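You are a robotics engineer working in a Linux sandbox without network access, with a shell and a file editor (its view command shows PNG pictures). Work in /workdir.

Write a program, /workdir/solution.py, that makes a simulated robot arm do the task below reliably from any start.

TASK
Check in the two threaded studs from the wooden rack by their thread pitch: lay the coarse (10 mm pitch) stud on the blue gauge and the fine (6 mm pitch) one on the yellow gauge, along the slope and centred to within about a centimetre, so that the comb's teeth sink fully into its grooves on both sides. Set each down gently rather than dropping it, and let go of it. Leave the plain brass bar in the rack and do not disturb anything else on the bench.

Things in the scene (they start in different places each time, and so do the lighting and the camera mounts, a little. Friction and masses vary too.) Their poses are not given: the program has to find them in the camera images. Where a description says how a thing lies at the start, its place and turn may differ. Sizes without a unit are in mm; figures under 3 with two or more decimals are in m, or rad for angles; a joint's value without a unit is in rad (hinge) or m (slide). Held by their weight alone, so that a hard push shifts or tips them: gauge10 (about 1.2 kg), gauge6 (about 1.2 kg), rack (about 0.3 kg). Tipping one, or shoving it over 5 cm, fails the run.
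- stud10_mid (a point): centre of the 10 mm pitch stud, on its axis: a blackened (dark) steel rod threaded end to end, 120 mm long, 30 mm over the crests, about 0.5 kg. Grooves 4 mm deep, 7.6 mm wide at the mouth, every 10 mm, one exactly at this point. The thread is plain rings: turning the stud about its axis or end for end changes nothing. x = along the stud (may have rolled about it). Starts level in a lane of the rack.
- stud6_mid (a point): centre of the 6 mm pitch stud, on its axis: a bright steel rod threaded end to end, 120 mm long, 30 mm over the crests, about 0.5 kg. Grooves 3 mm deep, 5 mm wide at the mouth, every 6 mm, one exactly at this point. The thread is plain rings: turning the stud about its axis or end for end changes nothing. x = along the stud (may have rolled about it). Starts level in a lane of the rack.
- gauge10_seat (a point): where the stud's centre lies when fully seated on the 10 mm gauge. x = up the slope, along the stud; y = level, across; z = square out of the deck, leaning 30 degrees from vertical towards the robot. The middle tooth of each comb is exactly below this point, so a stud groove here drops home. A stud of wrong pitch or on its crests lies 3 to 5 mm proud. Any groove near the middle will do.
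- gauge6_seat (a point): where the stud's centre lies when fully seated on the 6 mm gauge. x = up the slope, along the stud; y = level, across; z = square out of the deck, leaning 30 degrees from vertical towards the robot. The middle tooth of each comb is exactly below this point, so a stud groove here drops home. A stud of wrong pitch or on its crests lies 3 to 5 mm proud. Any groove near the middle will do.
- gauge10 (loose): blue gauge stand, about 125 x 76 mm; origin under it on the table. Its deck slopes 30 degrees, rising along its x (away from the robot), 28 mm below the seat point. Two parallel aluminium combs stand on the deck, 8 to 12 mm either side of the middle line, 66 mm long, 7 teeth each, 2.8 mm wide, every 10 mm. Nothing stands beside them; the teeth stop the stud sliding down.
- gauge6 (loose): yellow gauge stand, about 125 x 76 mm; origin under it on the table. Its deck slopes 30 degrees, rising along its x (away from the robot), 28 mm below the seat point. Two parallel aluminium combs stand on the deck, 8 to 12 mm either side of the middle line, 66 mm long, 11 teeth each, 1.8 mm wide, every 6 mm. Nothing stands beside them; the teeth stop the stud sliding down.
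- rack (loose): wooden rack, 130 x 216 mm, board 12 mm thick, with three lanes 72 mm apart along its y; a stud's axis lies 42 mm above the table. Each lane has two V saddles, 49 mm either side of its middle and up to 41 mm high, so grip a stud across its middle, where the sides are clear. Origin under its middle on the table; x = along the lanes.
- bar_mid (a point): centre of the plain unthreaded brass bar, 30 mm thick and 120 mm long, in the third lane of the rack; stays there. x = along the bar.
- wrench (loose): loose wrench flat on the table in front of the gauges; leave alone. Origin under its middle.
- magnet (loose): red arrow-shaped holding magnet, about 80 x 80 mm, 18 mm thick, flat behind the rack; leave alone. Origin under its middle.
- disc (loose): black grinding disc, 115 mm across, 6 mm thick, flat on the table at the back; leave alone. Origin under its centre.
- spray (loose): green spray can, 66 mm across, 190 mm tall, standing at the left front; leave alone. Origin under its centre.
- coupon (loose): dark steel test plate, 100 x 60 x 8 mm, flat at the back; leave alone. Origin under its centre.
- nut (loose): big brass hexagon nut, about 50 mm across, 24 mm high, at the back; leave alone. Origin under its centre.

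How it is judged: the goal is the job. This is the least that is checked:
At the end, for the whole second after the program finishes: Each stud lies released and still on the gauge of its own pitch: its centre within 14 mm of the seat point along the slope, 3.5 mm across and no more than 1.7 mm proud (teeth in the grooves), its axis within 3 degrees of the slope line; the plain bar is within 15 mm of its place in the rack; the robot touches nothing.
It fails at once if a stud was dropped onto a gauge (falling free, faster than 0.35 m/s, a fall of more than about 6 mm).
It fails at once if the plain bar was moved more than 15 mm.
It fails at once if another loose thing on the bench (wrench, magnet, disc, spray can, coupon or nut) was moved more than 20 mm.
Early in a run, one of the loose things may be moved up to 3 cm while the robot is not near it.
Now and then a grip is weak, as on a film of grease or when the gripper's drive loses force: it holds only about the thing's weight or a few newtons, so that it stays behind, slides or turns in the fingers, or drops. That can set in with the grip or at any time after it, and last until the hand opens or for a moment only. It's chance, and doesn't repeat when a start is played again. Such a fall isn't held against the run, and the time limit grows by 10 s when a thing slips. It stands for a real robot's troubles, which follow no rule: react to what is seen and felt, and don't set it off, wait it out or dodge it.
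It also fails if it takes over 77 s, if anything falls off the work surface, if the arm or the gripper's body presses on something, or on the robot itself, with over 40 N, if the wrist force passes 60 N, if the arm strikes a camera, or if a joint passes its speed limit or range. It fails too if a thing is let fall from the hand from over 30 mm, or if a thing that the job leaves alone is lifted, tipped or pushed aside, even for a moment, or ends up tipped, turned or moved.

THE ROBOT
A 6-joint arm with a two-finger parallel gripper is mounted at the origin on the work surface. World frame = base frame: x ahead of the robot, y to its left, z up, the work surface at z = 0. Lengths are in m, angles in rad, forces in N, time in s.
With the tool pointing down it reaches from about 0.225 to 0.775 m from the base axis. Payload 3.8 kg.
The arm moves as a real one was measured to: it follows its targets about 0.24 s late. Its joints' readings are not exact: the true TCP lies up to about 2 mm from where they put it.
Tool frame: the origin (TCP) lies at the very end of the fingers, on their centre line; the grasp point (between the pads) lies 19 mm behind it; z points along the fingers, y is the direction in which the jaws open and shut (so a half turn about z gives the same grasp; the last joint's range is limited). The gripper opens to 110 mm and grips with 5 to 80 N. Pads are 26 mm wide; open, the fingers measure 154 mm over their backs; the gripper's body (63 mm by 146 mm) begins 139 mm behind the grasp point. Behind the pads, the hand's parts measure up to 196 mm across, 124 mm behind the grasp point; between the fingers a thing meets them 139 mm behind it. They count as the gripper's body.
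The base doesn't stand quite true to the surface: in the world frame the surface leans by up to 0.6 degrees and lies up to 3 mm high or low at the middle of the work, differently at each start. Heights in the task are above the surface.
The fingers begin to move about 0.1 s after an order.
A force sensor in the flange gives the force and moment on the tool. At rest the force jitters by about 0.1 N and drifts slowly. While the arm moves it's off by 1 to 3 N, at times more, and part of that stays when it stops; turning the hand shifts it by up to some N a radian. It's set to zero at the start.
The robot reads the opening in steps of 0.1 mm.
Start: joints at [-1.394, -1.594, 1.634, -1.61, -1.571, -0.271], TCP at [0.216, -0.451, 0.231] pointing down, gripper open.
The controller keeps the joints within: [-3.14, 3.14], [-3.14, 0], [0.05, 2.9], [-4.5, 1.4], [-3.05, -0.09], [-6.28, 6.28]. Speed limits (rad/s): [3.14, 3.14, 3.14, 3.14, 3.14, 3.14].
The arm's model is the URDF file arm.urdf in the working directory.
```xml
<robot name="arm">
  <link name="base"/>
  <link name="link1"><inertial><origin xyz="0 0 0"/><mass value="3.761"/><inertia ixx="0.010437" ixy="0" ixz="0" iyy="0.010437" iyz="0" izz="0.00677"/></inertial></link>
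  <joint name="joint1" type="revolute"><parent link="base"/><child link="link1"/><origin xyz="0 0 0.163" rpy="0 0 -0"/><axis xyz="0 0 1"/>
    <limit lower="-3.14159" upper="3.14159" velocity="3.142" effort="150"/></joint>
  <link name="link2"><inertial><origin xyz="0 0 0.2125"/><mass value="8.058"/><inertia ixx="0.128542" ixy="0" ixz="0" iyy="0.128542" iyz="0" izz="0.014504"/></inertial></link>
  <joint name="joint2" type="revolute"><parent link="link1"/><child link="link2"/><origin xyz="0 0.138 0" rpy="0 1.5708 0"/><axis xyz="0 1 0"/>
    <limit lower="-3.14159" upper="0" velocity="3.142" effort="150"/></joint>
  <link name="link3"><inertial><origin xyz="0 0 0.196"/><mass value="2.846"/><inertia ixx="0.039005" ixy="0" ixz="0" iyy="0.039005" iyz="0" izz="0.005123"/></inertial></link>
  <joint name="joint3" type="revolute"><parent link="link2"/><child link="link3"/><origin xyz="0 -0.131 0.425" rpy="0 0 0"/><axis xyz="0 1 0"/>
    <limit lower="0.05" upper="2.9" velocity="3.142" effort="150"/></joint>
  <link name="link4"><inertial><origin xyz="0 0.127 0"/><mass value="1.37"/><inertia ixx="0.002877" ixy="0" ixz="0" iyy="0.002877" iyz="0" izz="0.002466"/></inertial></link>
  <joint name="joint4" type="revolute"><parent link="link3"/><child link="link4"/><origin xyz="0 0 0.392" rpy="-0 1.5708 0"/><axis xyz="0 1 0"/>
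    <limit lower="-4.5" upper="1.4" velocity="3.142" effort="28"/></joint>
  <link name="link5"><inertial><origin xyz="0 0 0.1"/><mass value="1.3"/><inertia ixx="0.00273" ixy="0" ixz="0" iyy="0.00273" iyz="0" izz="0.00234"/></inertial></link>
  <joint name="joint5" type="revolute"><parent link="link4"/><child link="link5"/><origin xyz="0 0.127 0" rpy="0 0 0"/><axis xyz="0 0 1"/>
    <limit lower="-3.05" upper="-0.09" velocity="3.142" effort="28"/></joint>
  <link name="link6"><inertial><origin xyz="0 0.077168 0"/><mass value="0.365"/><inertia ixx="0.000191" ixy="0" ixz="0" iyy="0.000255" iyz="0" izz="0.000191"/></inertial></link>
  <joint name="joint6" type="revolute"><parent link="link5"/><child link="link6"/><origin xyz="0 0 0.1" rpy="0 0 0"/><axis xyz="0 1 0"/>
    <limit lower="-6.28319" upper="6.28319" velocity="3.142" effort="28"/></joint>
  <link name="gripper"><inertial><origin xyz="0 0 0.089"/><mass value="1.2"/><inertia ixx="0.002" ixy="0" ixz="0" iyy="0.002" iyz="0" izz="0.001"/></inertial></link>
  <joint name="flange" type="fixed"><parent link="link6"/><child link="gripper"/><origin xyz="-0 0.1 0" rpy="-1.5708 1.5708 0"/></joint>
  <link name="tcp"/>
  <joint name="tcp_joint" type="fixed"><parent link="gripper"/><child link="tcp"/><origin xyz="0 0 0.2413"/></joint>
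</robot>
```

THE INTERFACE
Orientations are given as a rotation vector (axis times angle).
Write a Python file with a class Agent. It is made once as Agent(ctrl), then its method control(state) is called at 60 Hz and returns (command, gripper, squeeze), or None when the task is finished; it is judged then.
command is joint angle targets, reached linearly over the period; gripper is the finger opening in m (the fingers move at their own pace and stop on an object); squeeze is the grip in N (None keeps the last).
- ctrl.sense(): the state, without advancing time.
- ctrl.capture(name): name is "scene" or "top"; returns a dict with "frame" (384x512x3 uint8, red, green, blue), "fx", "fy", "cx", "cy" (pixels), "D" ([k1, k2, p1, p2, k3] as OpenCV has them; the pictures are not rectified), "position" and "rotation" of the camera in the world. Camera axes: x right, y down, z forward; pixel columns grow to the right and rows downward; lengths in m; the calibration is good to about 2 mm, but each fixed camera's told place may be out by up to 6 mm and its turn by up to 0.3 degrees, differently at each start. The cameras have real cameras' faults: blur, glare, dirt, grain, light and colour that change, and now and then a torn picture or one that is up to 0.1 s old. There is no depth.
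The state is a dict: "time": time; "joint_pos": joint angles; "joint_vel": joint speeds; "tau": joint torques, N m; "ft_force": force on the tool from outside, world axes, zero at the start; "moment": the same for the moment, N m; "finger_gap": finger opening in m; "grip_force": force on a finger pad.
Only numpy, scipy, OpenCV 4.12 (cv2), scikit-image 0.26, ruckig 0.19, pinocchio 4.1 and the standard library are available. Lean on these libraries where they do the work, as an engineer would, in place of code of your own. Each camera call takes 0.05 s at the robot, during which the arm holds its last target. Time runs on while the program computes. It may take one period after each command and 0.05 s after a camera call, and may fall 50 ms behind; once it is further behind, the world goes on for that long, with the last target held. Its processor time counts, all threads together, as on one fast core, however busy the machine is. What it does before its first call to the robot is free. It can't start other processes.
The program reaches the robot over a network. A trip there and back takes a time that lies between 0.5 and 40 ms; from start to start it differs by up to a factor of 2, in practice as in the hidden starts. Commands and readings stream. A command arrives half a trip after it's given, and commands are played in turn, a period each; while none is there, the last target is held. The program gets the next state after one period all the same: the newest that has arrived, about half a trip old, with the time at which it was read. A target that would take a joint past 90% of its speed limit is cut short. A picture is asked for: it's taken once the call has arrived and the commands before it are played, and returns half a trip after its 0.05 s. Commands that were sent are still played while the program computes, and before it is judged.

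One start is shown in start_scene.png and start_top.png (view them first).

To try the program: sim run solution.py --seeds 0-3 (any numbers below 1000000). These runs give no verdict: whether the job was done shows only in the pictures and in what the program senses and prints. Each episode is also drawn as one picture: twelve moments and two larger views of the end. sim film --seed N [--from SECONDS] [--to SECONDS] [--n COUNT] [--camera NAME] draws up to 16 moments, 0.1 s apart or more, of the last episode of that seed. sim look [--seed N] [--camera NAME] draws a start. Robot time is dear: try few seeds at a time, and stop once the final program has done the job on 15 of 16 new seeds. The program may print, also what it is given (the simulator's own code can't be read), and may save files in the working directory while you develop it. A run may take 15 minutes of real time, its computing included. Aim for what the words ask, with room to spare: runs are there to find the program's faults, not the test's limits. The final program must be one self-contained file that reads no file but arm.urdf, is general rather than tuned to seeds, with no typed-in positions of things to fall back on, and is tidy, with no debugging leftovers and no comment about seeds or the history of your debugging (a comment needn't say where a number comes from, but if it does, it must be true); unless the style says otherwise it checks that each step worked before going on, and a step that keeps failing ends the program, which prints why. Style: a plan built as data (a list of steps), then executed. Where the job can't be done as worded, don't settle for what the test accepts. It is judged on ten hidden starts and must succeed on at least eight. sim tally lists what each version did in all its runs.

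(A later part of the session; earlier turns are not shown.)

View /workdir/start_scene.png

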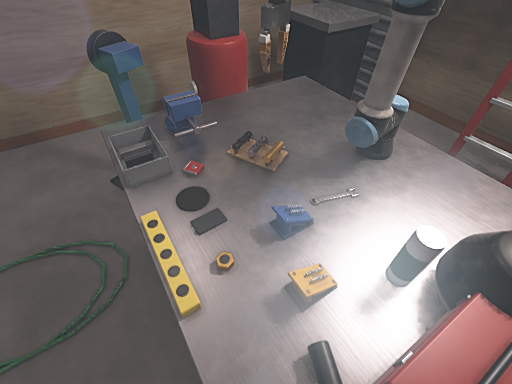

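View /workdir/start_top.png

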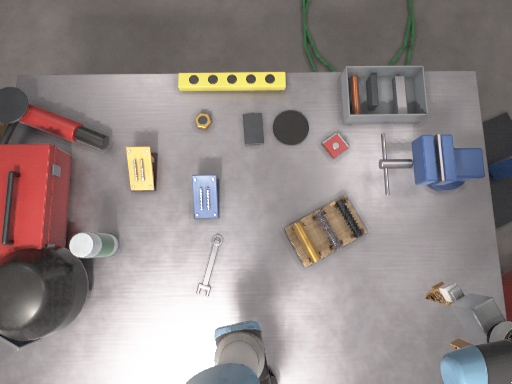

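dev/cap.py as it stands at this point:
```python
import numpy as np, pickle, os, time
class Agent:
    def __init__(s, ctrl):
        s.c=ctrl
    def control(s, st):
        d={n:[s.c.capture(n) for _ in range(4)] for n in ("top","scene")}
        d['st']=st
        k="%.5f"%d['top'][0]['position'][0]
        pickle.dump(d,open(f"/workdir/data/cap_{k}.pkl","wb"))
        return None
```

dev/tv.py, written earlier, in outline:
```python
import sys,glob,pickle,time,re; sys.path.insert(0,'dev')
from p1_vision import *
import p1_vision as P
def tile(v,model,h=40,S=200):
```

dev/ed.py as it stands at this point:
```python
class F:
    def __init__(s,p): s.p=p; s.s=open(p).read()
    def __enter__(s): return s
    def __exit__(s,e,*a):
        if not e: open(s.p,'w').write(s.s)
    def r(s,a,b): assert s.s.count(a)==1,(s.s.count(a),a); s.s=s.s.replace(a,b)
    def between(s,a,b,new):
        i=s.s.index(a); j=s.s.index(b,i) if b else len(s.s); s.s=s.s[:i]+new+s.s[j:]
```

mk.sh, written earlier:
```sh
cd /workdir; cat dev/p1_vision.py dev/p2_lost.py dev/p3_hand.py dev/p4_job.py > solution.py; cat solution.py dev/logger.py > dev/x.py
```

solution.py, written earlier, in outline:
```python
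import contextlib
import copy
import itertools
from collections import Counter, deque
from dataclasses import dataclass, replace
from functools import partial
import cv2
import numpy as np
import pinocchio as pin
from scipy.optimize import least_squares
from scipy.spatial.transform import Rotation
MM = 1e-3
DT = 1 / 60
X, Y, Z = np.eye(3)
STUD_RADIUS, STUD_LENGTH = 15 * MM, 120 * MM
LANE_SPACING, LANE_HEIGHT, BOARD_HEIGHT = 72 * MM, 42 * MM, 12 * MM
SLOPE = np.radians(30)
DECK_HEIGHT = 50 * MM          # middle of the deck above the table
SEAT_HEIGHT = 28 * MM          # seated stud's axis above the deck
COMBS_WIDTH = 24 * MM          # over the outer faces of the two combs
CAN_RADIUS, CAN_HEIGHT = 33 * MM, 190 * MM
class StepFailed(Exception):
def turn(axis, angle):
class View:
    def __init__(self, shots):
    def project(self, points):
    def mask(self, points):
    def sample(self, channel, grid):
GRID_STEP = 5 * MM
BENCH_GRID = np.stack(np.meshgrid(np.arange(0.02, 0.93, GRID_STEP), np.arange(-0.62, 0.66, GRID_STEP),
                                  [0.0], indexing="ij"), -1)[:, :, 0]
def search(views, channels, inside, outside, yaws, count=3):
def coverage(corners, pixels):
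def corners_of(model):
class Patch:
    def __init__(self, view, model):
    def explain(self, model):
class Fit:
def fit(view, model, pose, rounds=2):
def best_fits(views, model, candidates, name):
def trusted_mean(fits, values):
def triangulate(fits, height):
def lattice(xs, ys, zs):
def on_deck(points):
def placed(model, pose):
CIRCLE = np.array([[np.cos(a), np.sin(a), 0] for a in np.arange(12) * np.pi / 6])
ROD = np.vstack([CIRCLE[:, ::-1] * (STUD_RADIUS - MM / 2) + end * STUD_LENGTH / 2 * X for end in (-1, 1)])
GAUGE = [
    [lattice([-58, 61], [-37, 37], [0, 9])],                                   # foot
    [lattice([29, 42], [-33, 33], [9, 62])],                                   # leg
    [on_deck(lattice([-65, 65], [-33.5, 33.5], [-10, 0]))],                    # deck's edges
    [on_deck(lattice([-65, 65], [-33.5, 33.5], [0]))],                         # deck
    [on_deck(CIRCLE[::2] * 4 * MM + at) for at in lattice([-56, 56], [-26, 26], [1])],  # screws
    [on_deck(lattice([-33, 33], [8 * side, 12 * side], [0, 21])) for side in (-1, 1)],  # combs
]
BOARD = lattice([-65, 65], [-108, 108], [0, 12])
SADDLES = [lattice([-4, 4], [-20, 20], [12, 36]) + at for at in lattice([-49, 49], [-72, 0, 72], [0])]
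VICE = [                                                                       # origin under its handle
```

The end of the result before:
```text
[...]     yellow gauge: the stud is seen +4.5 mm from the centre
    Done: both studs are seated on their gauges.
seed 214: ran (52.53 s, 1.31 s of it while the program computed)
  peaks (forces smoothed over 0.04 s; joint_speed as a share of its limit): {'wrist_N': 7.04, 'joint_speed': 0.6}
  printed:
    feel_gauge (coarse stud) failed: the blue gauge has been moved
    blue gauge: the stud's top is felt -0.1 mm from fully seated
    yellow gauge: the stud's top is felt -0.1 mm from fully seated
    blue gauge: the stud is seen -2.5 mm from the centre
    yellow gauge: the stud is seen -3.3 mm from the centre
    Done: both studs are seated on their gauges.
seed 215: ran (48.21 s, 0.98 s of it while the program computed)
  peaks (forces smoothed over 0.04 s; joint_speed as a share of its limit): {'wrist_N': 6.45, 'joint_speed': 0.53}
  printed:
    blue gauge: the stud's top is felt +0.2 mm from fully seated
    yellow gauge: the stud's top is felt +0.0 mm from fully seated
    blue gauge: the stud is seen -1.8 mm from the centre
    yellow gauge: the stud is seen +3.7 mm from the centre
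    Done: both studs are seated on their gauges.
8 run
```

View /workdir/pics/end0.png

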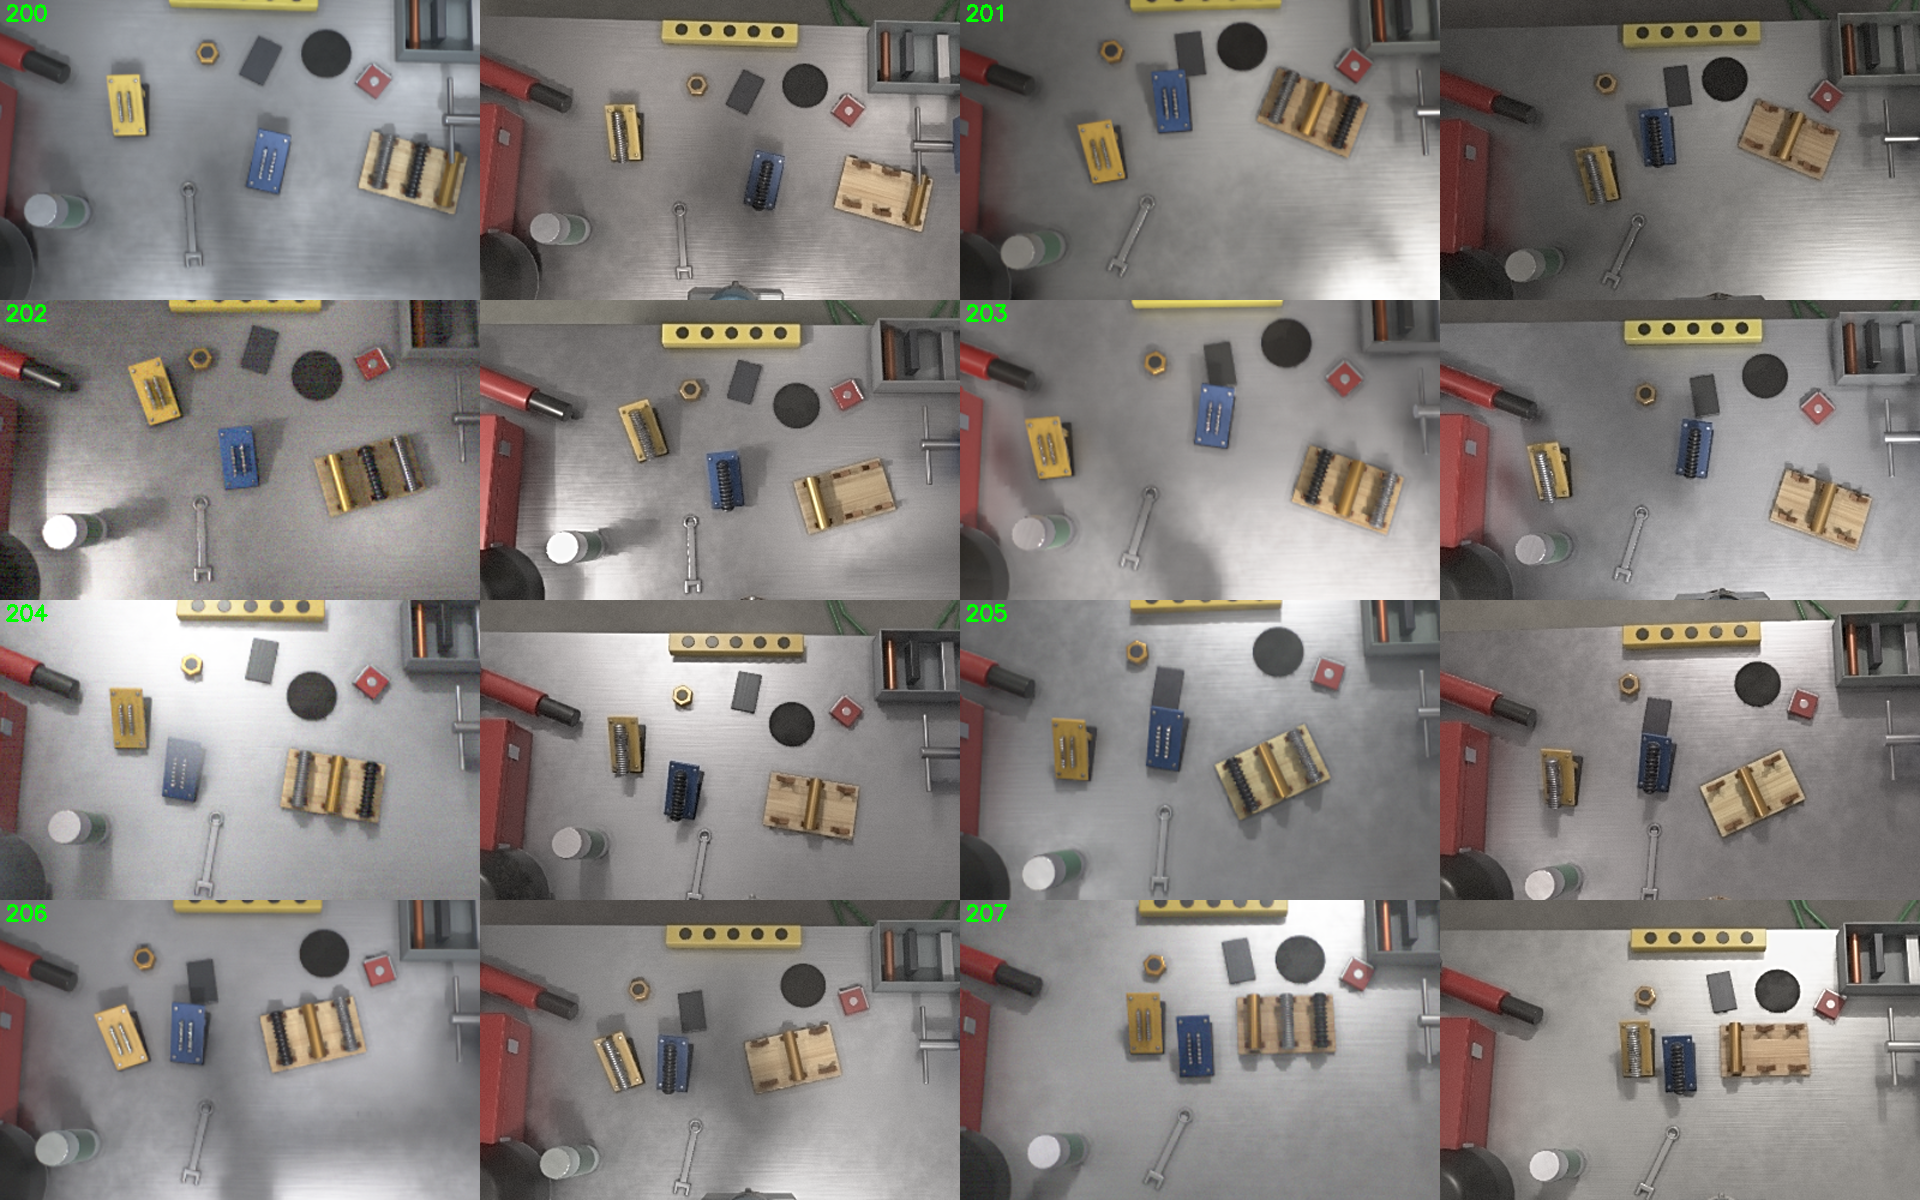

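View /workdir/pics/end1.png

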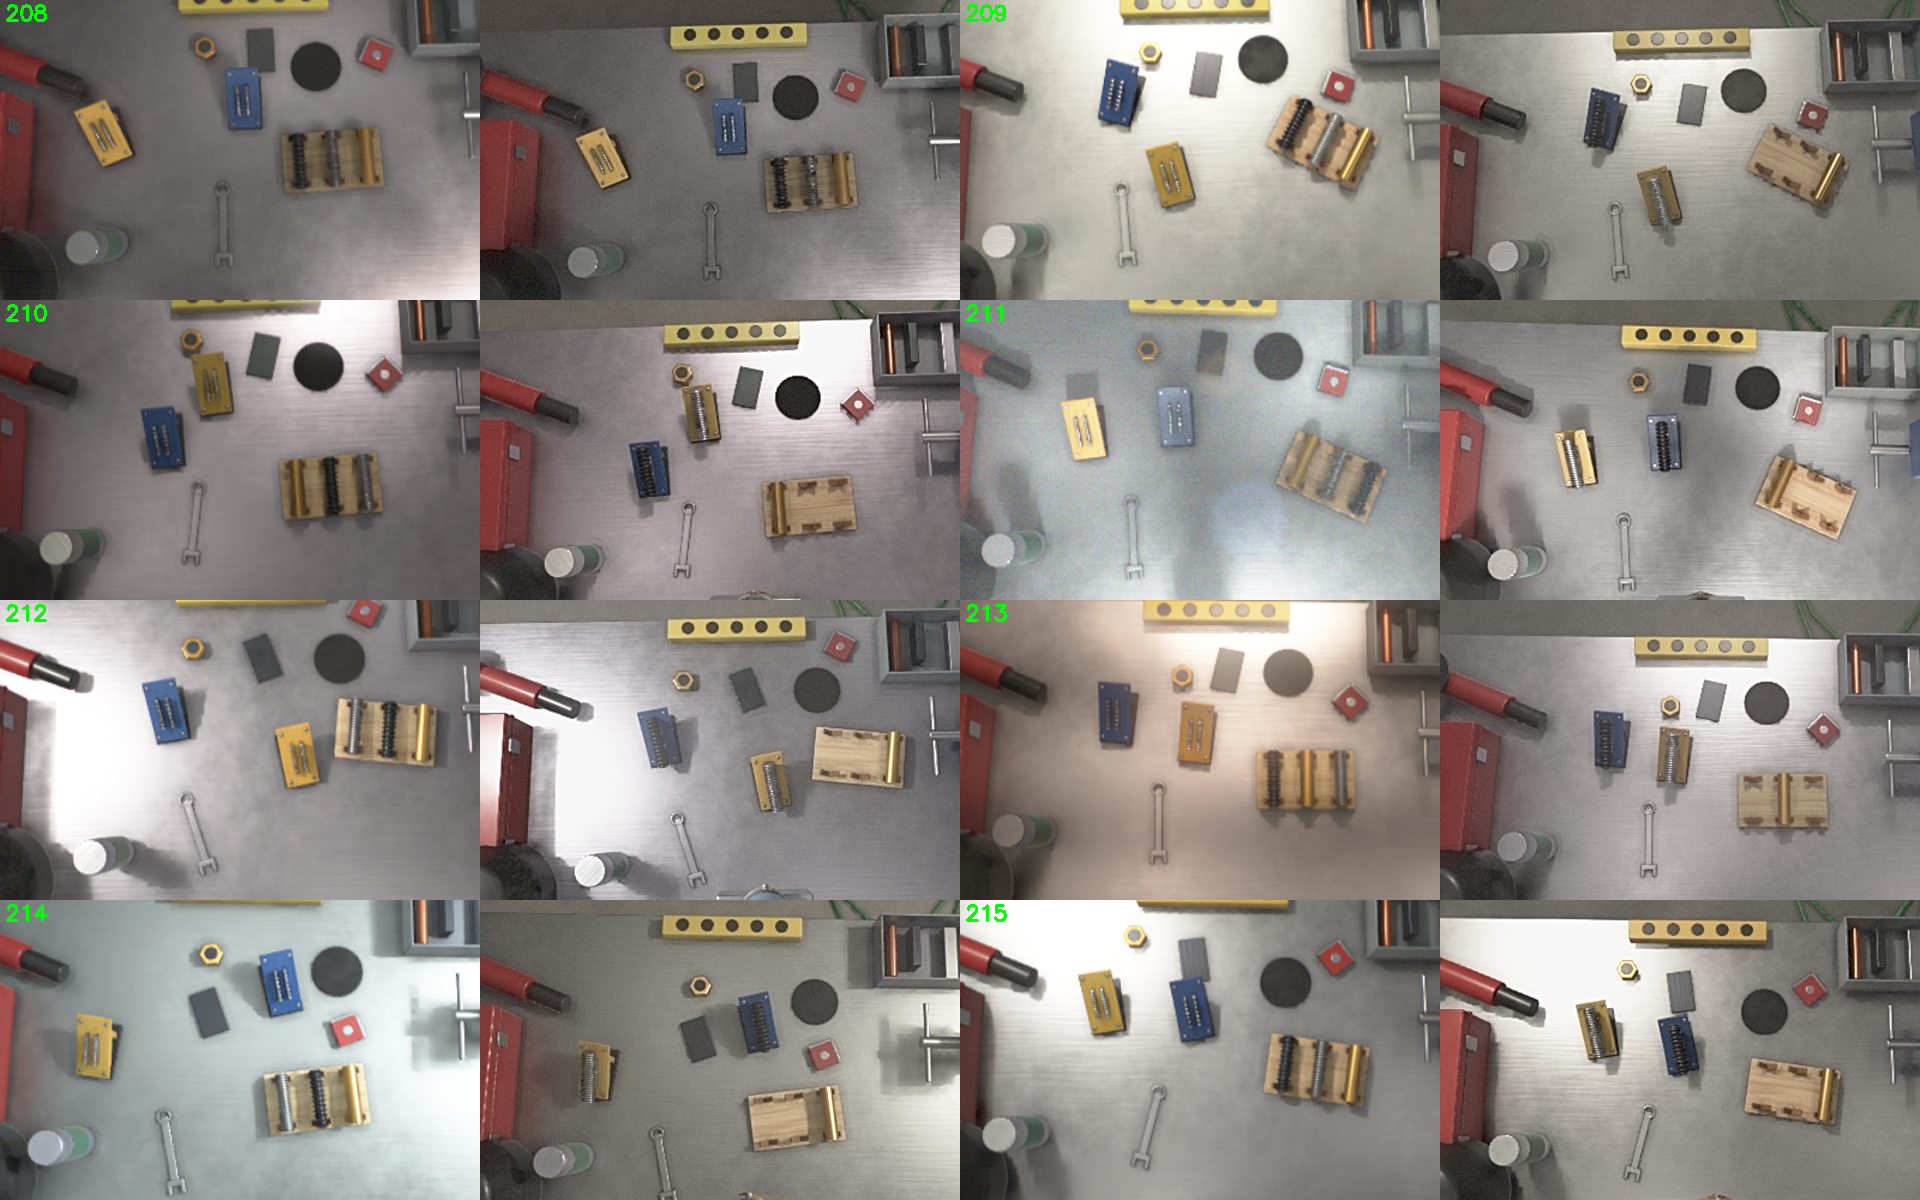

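```bash
cd /workdir; cp solution.py dev/v1.py; sim run dev/cap.py --seeds 208 >/dev/null; mv data/cap_*.pkl data/s208.pkl; sim run dev/x.py --seeds 210; python3 - <<'E'
import pickle,sys; sys.path[:0]=['.','dev']
import solution as S
from solution import *
from tv import tile
np.set_printoptions(precision=3,suppress=True,linewidth=200)
d=pickle.load(open('data/s208.pkl','rb')); V=[View(d[c]) for c in('top','scene')]
f0=S.fit
def f(v,m,p,r=2): x=f0(v,m,p,r); print(p[:3],x.pose,round(x.misfit,2)); return x
S.fit=f
F=find_rack(V,rack_model)
for x in F: print(x.colours[:5].T)
cv2.imwrite('pics/v.png',np.hstack([tile(x.view,rack_model(x.pose),60,384) for x in F]+[d['scene'][0]['frame']])[:,:,::-1])
E
```

View /workdir/pics/v.png

```text
seed 210: ran (52.53 s, 1.42 s of it while the program computed)
  peaks (forces smoothed over 0.04 s; joint_speed as a share of its limit): {'wrist_N': 7.56, 'joint_speed': 0.61}
  printed:
    feel_gauge (coarse stud) failed: the blue gauge has been moved
    [6.4] recover [ 472.38 -129.98   40.94] [1.   0.06 0.  ] 0.030000000000000002
    [12.4] feel_gauge off [0.   4.   1.69] skew 0
    [18.6] pick off [ 0.   -0.54  2.05] gap 26.5 18.0 up [0. 0. 1.] floor 0.030 out 1
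    [25.4] seat at [ 7.4  -0.02  0.36]
    blue gauge: the stud's top is felt +0.2 mm from fully seated
    [33.1] feel_gauge off [0.01 4.03 2.15] skew 0
    [39.3] pick off [-0.02 -0.61  2.4 ] gap 26.3 18.1 up [0. 0. 1.] floor 0.030 out 1
    [45.8] seat at [ 6.65  0.24 -0.3 ]
    yellow gauge: the stud's top is felt +0.0 mm from fully seated
    blue gauge: the stud is seen +6.8 mm from the centre
    yellow gauge: the stud is seen +3.8 mm from the centre
    Done: both studs are seated on their gauges.
    log 88150
seed 210 drawn, picture: /workdir/pics/film_82_210.png
1 run
[ 0.54 -0.12  0.  ] [ 0.536 -0.119  0.054 -0.     0.001  0.001] 0.11
[ 0.54 -0.12  0.  ] [ 0.542 -0.125  0.05  -0.004 -0.001  0.001] 0.2
[ 0.545 -0.18   0.087] [ 0.541 -0.187  0.08  -0.003 -0.003  0.002] 0.37
[ 0.545 -0.18   0.087] [ 0.546 -0.196  0.058  0.005 -0.004  0.001] 0.35
[ 0.595  0.355 -1.134] [ 0.589  0.358 -1.102  0.008  0.012  0.012] 0.71
[ 0.595  0.355 -1.134] [ 0.596  0.362 -1.148  0.002  0.009  0.001] 0.72
[ 0.536 -0.119  0.054] [ 0.536 -0.119  0.054 -0.     0.001  0.001] 0.1
[ 0.542 -0.125  0.05 ] [ 0.542 -0.125  0.051 -0.004 -0.001  0.   ] 0.2
[[27.892 19.868 48.761  4.124  1.798]
 [ 9.66  20.889 21.978  2.26  -0.729]
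 [27.735 12.268 25.987 20.243 12.637]]
[[11.26   8.856 48.268  2.91   0.519]
 [ 4.117  5.137 23.43   2.138 -2.537]
 [32.402 29.924 35.156 31.527 35.156]]
```

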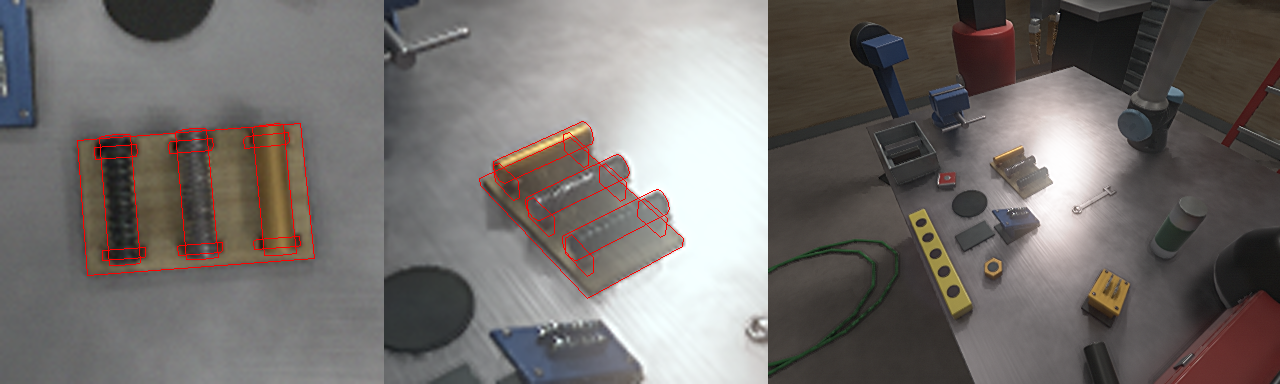

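```bash
cd /workdir; cat > /tmp/e.py <<'E'
import sys; sys.path.insert(0,'dev')
from ed import F
with F('dev/p1_vision.py') as f:
    f.r("    rods = sum(f.colours[2:5] / f.colours[0, 2] for f in rack_fits)\n","""    # Glare that pales the wood also pales the dark stud, so such a view counts for little.
    weights = [(f.colours[0, 0] / f.colours[0, 2] * f.view.R[2, 2]) ** 2 for f in rack_fits]
    rods = np.average([f.colours[2:5] / f.colours[0, 2] for f in rack_fits], 0, weights)
""")
with F('dev/p4_job.py') as f:
    f.r("force[0] < 1.9, 1.5)","force[0] < 1.9, 3.0)")
E
python3 /tmp/e.py; sh dev/mk.sh; OMP_NUM_THREADS=1 OPENBLAS_NUM_THREADS=1 python3 - <<'E'
import pickle,sys,glob; sys.path[:0]=['.','dev']
from solution import *
import v1
o=[]
for fn in glob.glob('data/s*.pkl')+glob.glob('data/L[89]*.log'):
    d=pickle.load(open(fn,'rb'))
    V=[View(d[c] if 'pkl' in fn else [r for t,g,n,r in d[1] if g=='survey' and n==c]) for c in('top','scene')]
    F=find_rack(V,rack_model); a,b=tell_lanes(F)
    try: same=v1.tell_lanes(F)==(a,b)
    except Exception: same=(int(a),int(b))
    w=[(f.colours[0,0]/f.colours[0,2]*f.view.R[2,2])**2 for f in F]; r=np.average([f.colours[2:5]/f.colours[0,2] for f in F],0,w)
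    o.append((round(float(r[a,2]/r[b,2]),2),round(float(r[[a,b],0].max()/r[:,0].max()),2),same,fn[5:]))
print(len(o),sorted(o,key=lambda x:x[0])[-6:],max(x[1] for x in o),[x for x in o if x[2] is not True])
E
sim run solution.py --seeds 208,300-306 | grep -v drawn
```

```text
41 [(0.59, 0.04, True, 's9.pkl'), (0.59, 0.03, True, 'L90513.log'), (0.63, 0.01, True, 's1.pkl'), (0.63, 0.01, True, 'L89172.log'), (0.66, 0.08, (2, 1), 's208.pkl'), (0.67, 0.05, True, 'L89674.log')] 0.14 [(0.66, 0.08, (2, 1), 's208.pkl')]
seed 208: ran (47.6 s, 0.94 s of it while the program computed)
  peaks (forces smoothed over 0.04 s; joint_speed as a share of its limit): {'wrist_N': 7.35, 'joint_speed': 0.52}
  printed:
    blue gauge: the stud's top is felt -0.1 mm from fully seated
    yellow gauge: the stud's top is felt -0.1 mm from fully seated
    blue gauge: the stud is seen -1.2 mm from the centre
    yellow gauge: the stud is seen -1.8 mm from the centre
    Done: both studs are seated on their gauges.
seed 300: ran (55.73 s, 1.32 s of it while the program computed)
  peaks (forces smoothed over 0.04 s; joint_speed as a share of its limit): {'wrist_N': 7.06, 'joint_speed': 0.67}
  printed:
    feel_gauge (coarse stud) failed: the blue gauge has been moved
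    the grip is weak (13 N): gripping again
    blue gauge: the stud's top is felt -0.1 mm from fully seated
    yellow gauge: the stud's top is felt +0.0 mm from fully seated
    blue gauge: the stud is seen -1.4 mm from the centre
    yellow gauge: the stud is seen -2.2 mm from the centre
    Done: both studs are seated on their gauges.
seed 301: ran (55.5 s, 1.23 s of it while the program computed)
  peaks (forces smoothed over 0.04 s; joint_speed as a share of its limit): {'wrist_N': 7.33, 'joint_speed': 0.63}
  printed:
    feel_gauge (coarse stud) failed: the blue gauge has been moved
    blue gauge: the stud's top is felt -0.3 mm from fully seated
    yellow gauge: the stud's top is felt -0.3 mm from fully seated
    blue gauge: the stud is seen -3.1 mm from the centre
    yellow gauge: the stud is seen +3.5 mm from the centre
    Done: both studs are seated on their gauges.
seed 302: ran (48.5 s, 0.99 s of it while the program computed)
  peaks (forces smoothed over 0.04 s; joint_speed as a share of its limit): {'wrist_N': 7.28, 'joint_speed': 0.72}
  printed:
    blue gauge: the stud's top is felt -0.6 mm from fully seated
    yellow gauge: the stud's top is felt +0.2 mm from fully seated
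    blue gauge: the stud is seen -2.6 mm from the centre
    yellow gauge: the stud is seen +6.3 mm from the centre
    Done: both studs are seated on their gauges.
seed 303: ran (48.39 s, 1.22 s of it while the program computed)
  peaks (forces smoothed over 0.04 s; joint_speed as a share of its limit): {'wrist_N': 6.11, 'joint_speed': 0.6}
  printed:
    blue gauge: the stud's top is felt -1.1 mm from fully seated
    yellow gauge: the stud's top is felt -0.1 mm from fully seated
    blue gauge: the stud is seen -3.2 mm from the centre
    yellow gauge: the stud is seen +2.5 mm from the centre
    Done: both studs are seated on their gauges.
seed 304: ran (48.58 s, 0.93 s of it while the program computed)
  peaks (forces smoothed over 0.04 s; joint_speed as a share of its limit): {'wrist_N': 7.13, 'joint_speed': 0.59}
  printed:
    blue gauge: the stud's top is felt -0.1 mm from fully seated
    yellow gauge: the stud's top is felt -0.1 mm from fully seated
    blue gauge: the stud is seen -2.3 mm from the centre
    yellow gauge: the stud is seen -2.6 mm from the centre
    Done: both studs are seated on their gauges.
seed 305: ran (49.52 s, 1.08 s of it while the program computed)
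  peaks (forces smoothed over 0.04 s; joint_speed as a share of its limit): {'wrist_N': 14.67, 'joint_speed': 0.63}
  printed:
    blue gauge: the stud's top is felt -0.1 mm from fully seated
    yellow gauge: the stud's top is felt -0.6 mm from fully seated
    blue gauge: the stud is seen -3.5 mm from the centre
    yellow gauge: the stud is seen +3.6 mm from the centre
    Done: both studs are seated on their gauges.
seed 306: ran (48.53 s, 0.92 s of it while the program computed)
  peaks (forces smoothed over 0.04 s; joint_speed as a share of its limit): {'wrist_N': 7.43, 'joint_speed': 0.64}
  printed:
    blue gauge: the stud's top is felt -0.3 mm from fully seated
    yellow gauge: the stud's top is felt -0.1 mm from fully seated
    blue gauge: the stud is seen -1.6 mm from the centre
    yellow gauge: the stud is seen -1.7 mm from the centre
    Done: both studs are seated on their gauges.
8 run
```

```bash
cd /workdir; sim run solution.py --seeds 307-315 | grep -v drawn; python3 - <<'E'
import cv2,glob,numpy as np,subprocess
T=[]
for s in range(300,316):
    im=cv2.imread(glob.glob(f'pics/film_*_{s}.png')[0]); end=im[675:,:600]
    p=subprocess.run(f'sim look --seed {s} --camera top',shell=True,capture_output=True,text=True).stdout.split()[-1]
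    st=cv2.resize(cv2.imread(p),(600,450))
    T.append(cv2.putText(np.hstack([x[95:345,70:470] for x in(st,end)]),str(s),(5,20),0,.7,(0,255,0),2))
cv2.imwrite('pics/end0.png',np.vstack([np.hstack(T[2*i:2*i+2]) for i in range(8)]))
E
cp pics/film_*_305.png pics/v.png; sim tally | tail -8
```

View /workdir/pics/end0.png

View /workdir/pics/v.png

```text
seed 307: ran (52.19 s, 1.3 s of it while the program computed)
  peaks (forces smoothed over 0.04 s; joint_speed as a share of its limit): {'wrist_N': 7.04, 'joint_speed': 0.57}
  printed:
    pick (coarse stud) failed: the blue gauge has been moved
    blue gauge: the stud's top is felt -0.1 mm from fully seated
    yellow gauge: the stud's top is felt -0.3 mm from fully seated
    blue gauge: the stud is seen +9.2 mm from the centre
    yellow gauge: the stud is seen +4.4 mm from the centre
    Done: both studs are seated on their gauges.
seed 308: ran (47.75 s, 0.99 s of it while the program computed)
  peaks (forces smoothed over 0.04 s; joint_speed as a share of its limit): {'wrist_N': 6.84, 'joint_speed': 0.54}
  printed:
    blue gauge: the stud's top is felt -0.3 mm from fully seated
    yellow gauge: the stud's top is felt +0.0 mm from fully seated
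    blue gauge: the stud is seen -2.0 mm from the centre
    yellow gauge: the stud is seen +4.7 mm from the centre
    Done: both studs are seated on their gauges.
seed 309: ran (48.39 s, 0.98 s of it while the program computed)
  peaks (forces smoothed over 0.04 s; joint_speed as a share of its limit): {'wrist_N': 7.15, 'joint_speed': 0.54}
  printed:
    blue gauge: the stud's top is felt -0.1 mm from fully seated
    yellow gauge: the stud's top is felt -0.1 mm from fully seated
    blue gauge: the stud is seen -2.0 mm from the centre
    yellow gauge: the stud is seen -1.5 mm from the centre
    Done: both studs are seated on their gauges.
seed 310: ran (52.83 s, 1.24 s of it while the program computed)
  peaks (forces smoothed over 0.04 s; joint_speed as a share of its limit): {'wrist_N': 6.88, 'joint_speed': 0.6}
  printed:
    feel_gauge (coarse stud) failed: the blue gauge has been moved
    blue gauge: the stud's top is felt -0.1 mm from fully seated
    yellow gauge: the stud's top is felt -0.1 mm from fully seated
    blue gauge: the stud is seen -1.6 mm from the centre
    yellow gauge: the stud is seen -2.3 mm from the centre
    Done: both studs are seated on their gauges.
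seed 311: ran (47.18 s, 0.86 s of it while the program computed)
  peaks (forces smoothed over 0.04 s; joint_speed as a share of its limit): {'wrist_N': 6.6, 'joint_speed': 0.6}
  printed:
    blue gauge: the stud's top is felt -1.1 mm from fully seated
    yellow gauge: the stud's top is felt +0.0 mm from fully seated
    blue gauge: the stud is seen -3.0 mm from the centre
    yellow gauge: the stud is seen -3.4 mm from the centre
    Done: both studs are seated on their gauges.
seed 312: ran (62.28 s, 1.44 s of it while the program computed)
  peaks (forces smoothed over 0.04 s; joint_speed as a share of its limit): {'wrist_N': 7.36, 'joint_speed': 0.6}
  printed:
    feel_gauge (coarse stud) failed: the blue gauge has been moved
    blue gauge: the stud's top is felt -0.1 mm from fully seated
    carry (fine stud) failed: the stud slipped from the fingers
    yellow gauge: the stud's top is felt -0.3 mm from fully seated
    blue gauge: the stud is seen -0.4 mm from the centre
    yellow gauge: the stud is seen +7.1 mm from the centre
    Done: both studs are seated on their gauges.
seed 313: ran (48.92 s, 0.9 s of it while the program computed)
  peaks (forces smoothed over 0.04 s; joint_speed as a share of its limit): {'wrist_N': 6.31, 'joint_speed': 0.59}
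  printed:
    blue gauge: the stud's top is felt +0.5 mm from fully seated
    yellow gauge: the stud's top is felt -0.3 mm from fully seated
    blue gauge: the stud is seen -1.9 mm from the centre
    yellow gauge: the stud is seen +4.0 mm from the centre
    Done: both studs are seated on their gauges.
seed 314: ran (47.74 s, 1.02 s of it while the program computed)
  peaks (forces smoothed over 0.04 s; joint_speed as a share of its limit): {'wrist_N': 7.58, 'joint_speed': 0.68}
  printed:
    blue gauge: the stud's top is felt -0.1 mm from fully seated
    yellow gauge: the stud's top is felt -0.1 mm from fully seated
    blue gauge: the stud is seen -1.5 mm from the centre
    yellow gauge: the stud is seen +0.6 mm from the centre
    Done: both studs are seated on their gauges.
seed 315: ran (53.97 s, 1.16 s of it while the program computed)
  peaks (forces smoothed over 0.04 s; joint_speed as a share of its limit): {'wrist_N': 7.38, 'joint_speed': 0.58}
  printed:
    feel_gauge (coarse stud) failed: the blue gauge has been moved
    blue gauge: the stud's top is felt +0.2 mm from fully seated
    yellow gauge: the stud's top is felt -0.1 mm from fully seated
    blue gauge: the stud is seen -4.3 mm from the centre
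    yellow gauge: the stud is seen +4.5 mm from the centre
    Done: both studs are seated on their gauges.
9 run
version 16, dev/xs.py: 1 runs, on seeds 39; peak wrist force 8 N, highest fall 0 mm, largest shift of a thing to be left alone 0 mm
version 17, dev/x.py: 6 runs, on seeds 39,100-104; peak wrist force 7 N, highest fall 0 mm, largest shift of a thing to be left alone 0 mm
version 18, dev/xi46.py: 2 runs, on seeds 16,46; peak wrist force 8 N, highest fall 107 mm, largest shift of a thing to be left alone 25 mm
version 19, dev/xi31.py: 1 runs, on seeds 31; peak wrist force 6 N, highest fall 94 mm, largest shift of a thing to be left alone 0 mm
version 20, dev/xi16.py: 1 runs, on seeds 16; peak wrist force 8 N, highest fall 105 mm, largest shift of a thing to be left alone 0 mm
version 21, solution.py: 16 runs, on seeds 200-215; peak wrist force 8 N, highest fall 0 mm, largest shift of a thing to be left alone 0 mm
version 22, dev/x.py: 1 runs, on seeds 210; peak wrist force 8 N, highest fall 0 mm, largest shift of a thing to be left alone 0 mm
version 23, solution.py as it stands: 17 runs, on seeds 208,300-315; peak wrist force 15 N, highest fall 0 mm, largest shift of a thing to be left alone 1 mm
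```

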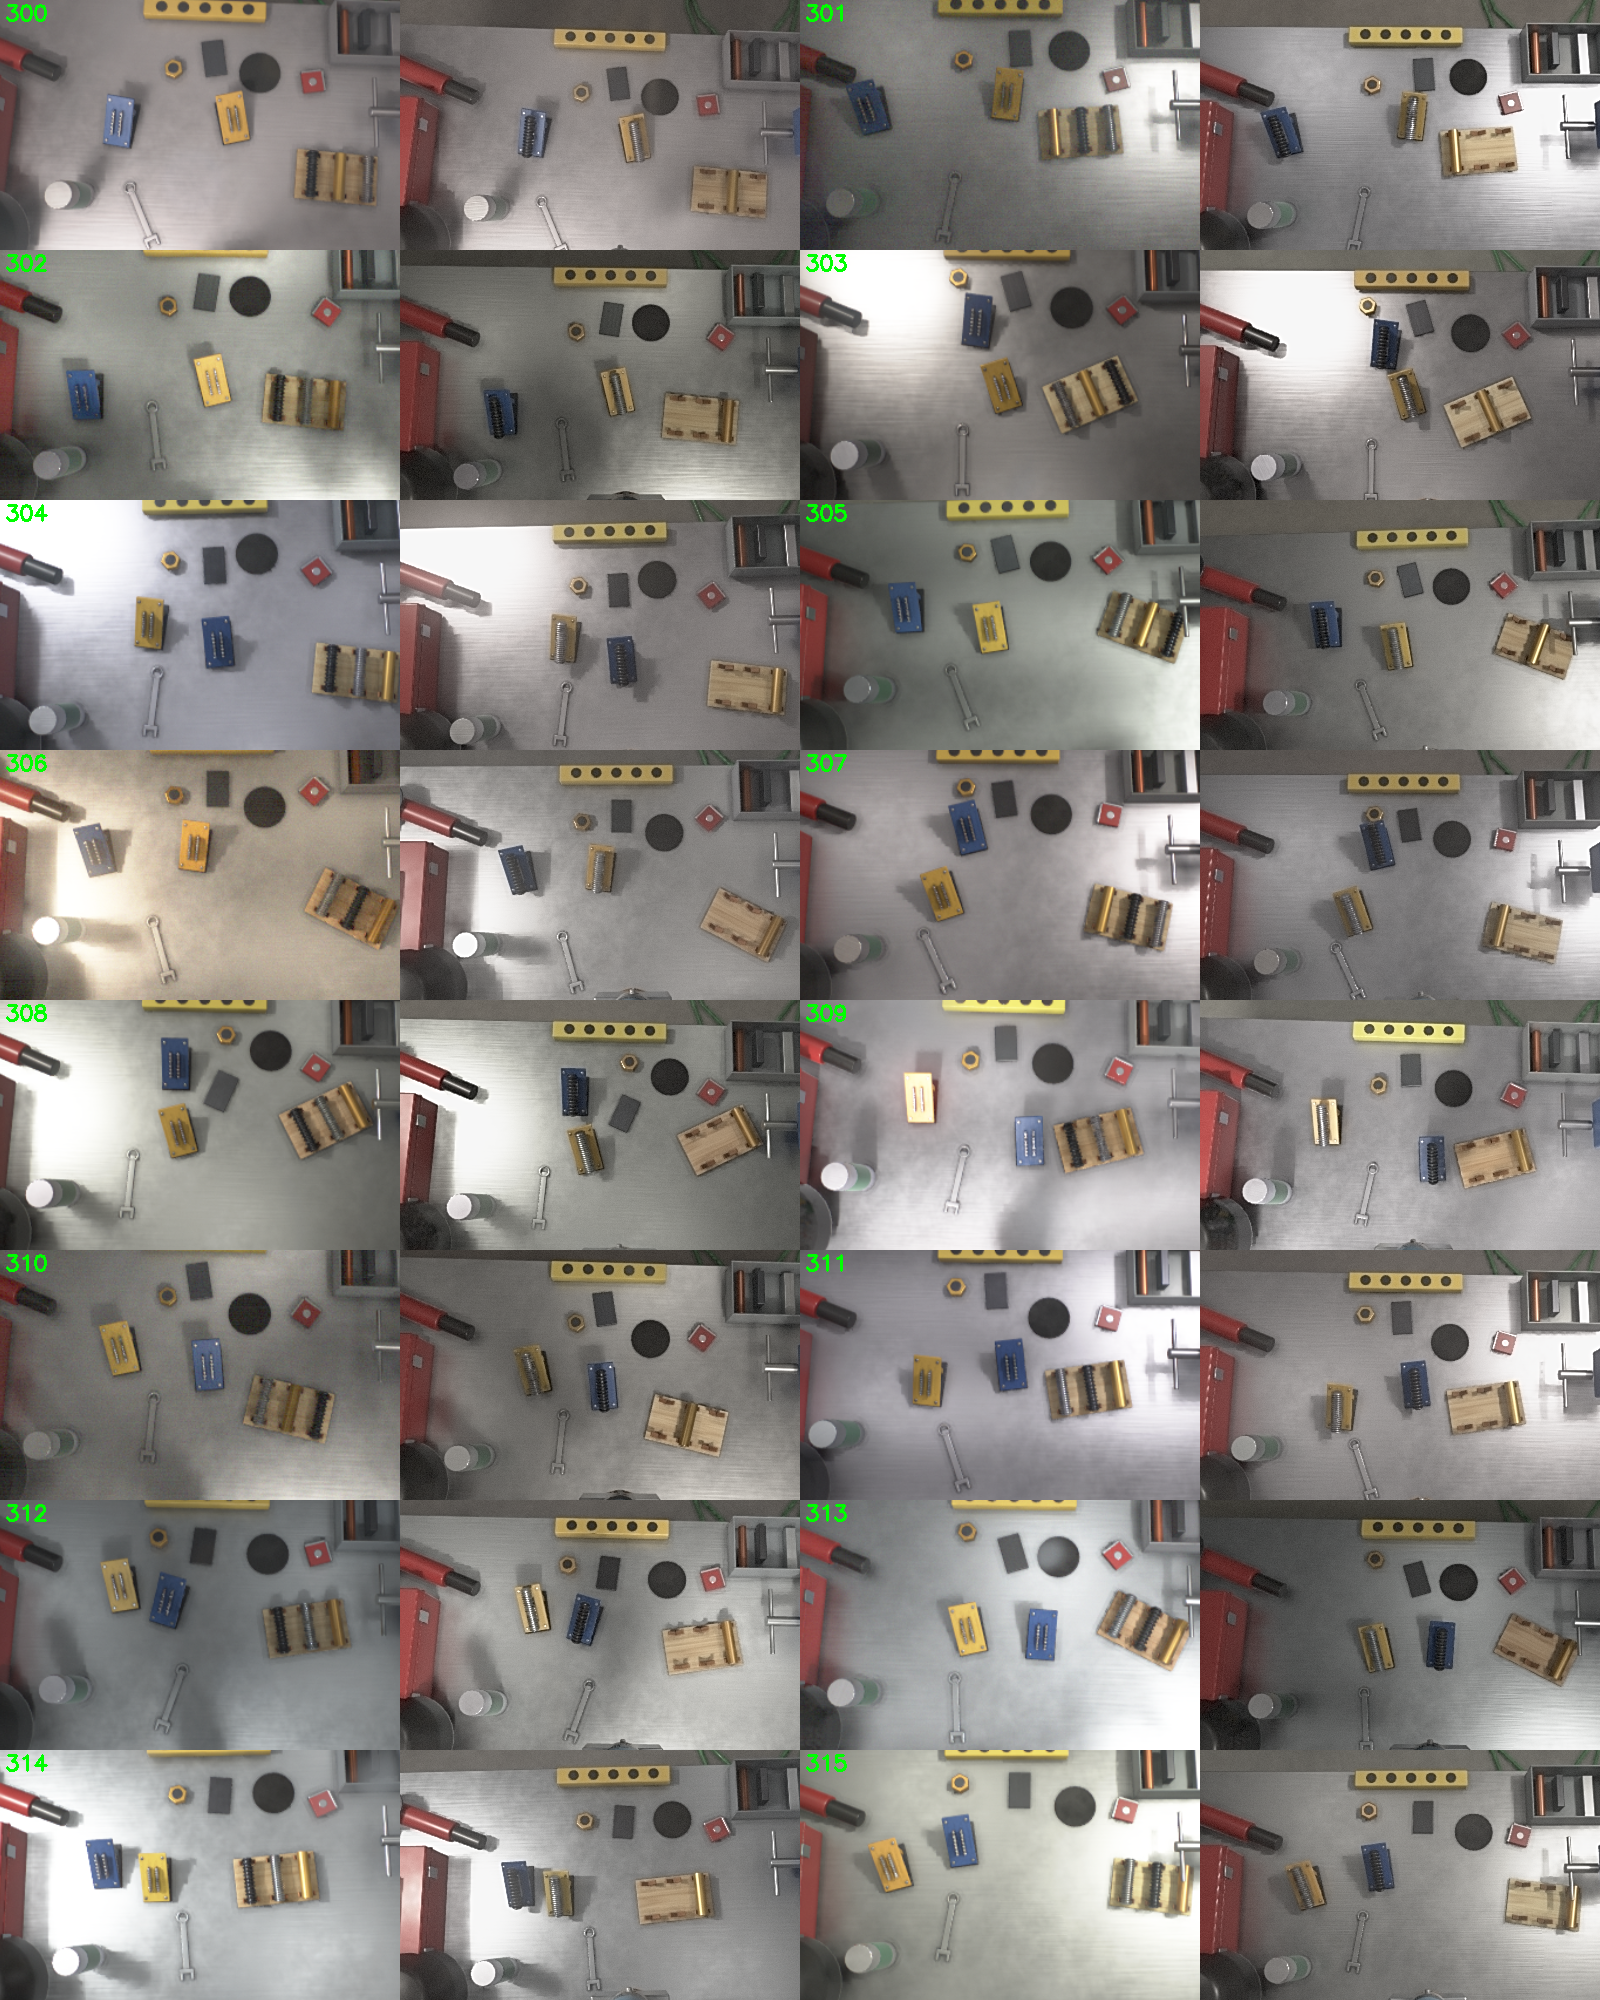

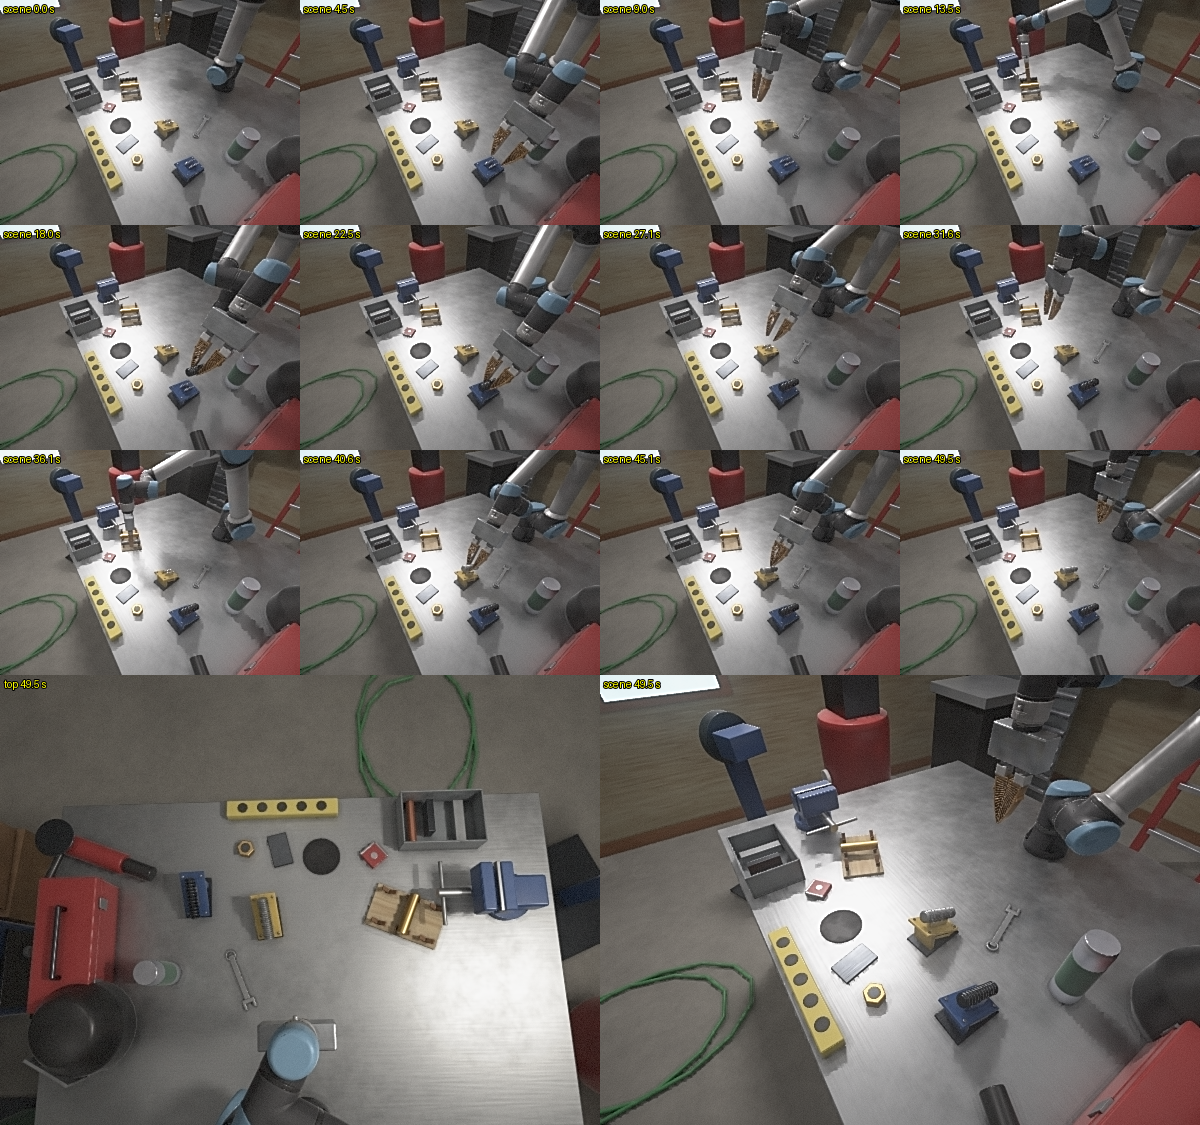

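```bash
cd /workdir; sim tally | cut -c1-190; grep -niE "seed|todo|debug|pickle|open\(" solution.py; python3 - <<'E'
import ast,re
s=open('solution.py').read(); t=ast.parse(s)
N={n.name for n in ast.walk(t) if isinstance(n,(ast.FunctionDef,ast.ClassDef))}|{n.id for n in ast.walk(t) if isinstance(n,ast.Name)}|{(n.asname or n.name) for n in ast.walk(t) if isinstance(n,ast.alias)}
import builtins; print([n for n in N if len(re.findall(r'\b'+n+r'\b',s))<2 and not hasattr(builtins,n)])
E
```

```text
versions 1-11: 50 runs
version 12, dev/xi11.py: 1 runs, on seeds 11; peak wrist force 17 N, highest fall 107 mm, largest shift of a thing to be left alone 0 mm
version 13, dev/xi13.py: 1 runs, on seeds 13; peak wrist force 8 N, highest fall 6 mm, largest shift of a thing to be left alone 0 mm
version 14, dev/xi54.py: 1 runs, on seeds 54; peak wrist force 7 N, highest fall 100 mm, largest shift of a thing to be left alone 4 mm
version 15, dev/xr.py: 1 runs, on seeds 32; peak wrist force 7 N, highest fall 0 mm, largest shift of a thing to be left alone 0 mm
version 16, dev/xs.py: 1 runs, on seeds 39; peak wrist force 8 N, highest fall 0 mm, largest shift of a thing to be left alone 0 mm
version 17, dev/x.py: 6 runs, on seeds 39,100-104; peak wrist force 7 N, highest fall 0 mm, largest shift of a thing to be left alone 0 mm
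version 18, dev/xi46.py: 2 runs, on seeds 16,46; peak wrist force 8 N, highest fall 107 mm, largest shift of a thing to be left alone 25 mm
version 19, dev/xi31.py: 1 runs, on seeds 31; peak wrist force 6 N, highest fall 94 mm, largest shift of a thing to be left alone 0 mm
version 20, dev/xi16.py: 1 runs, on seeds 16; peak wrist force 8 N, highest fall 105 mm, largest shift of a thing to be left alone 0 mm
version 21, solution.py: 16 runs, on seeds 200-215; peak wrist force 8 N, highest fall 0 mm, largest shift of a thing to be left alone 0 mm
version 22, dev/x.py: 1 runs, on seeds 210; peak wrist force 8 N, highest fall 0 mm, largest shift of a thing to be left alone 0 mm
version 23, solution.py as it stands: 17 runs, on seeds 208,300-315; peak wrist force 15 N, highest fall 0 mm, largest shift of a thing to be left alone 1 mm
['control', 'Agent']
```

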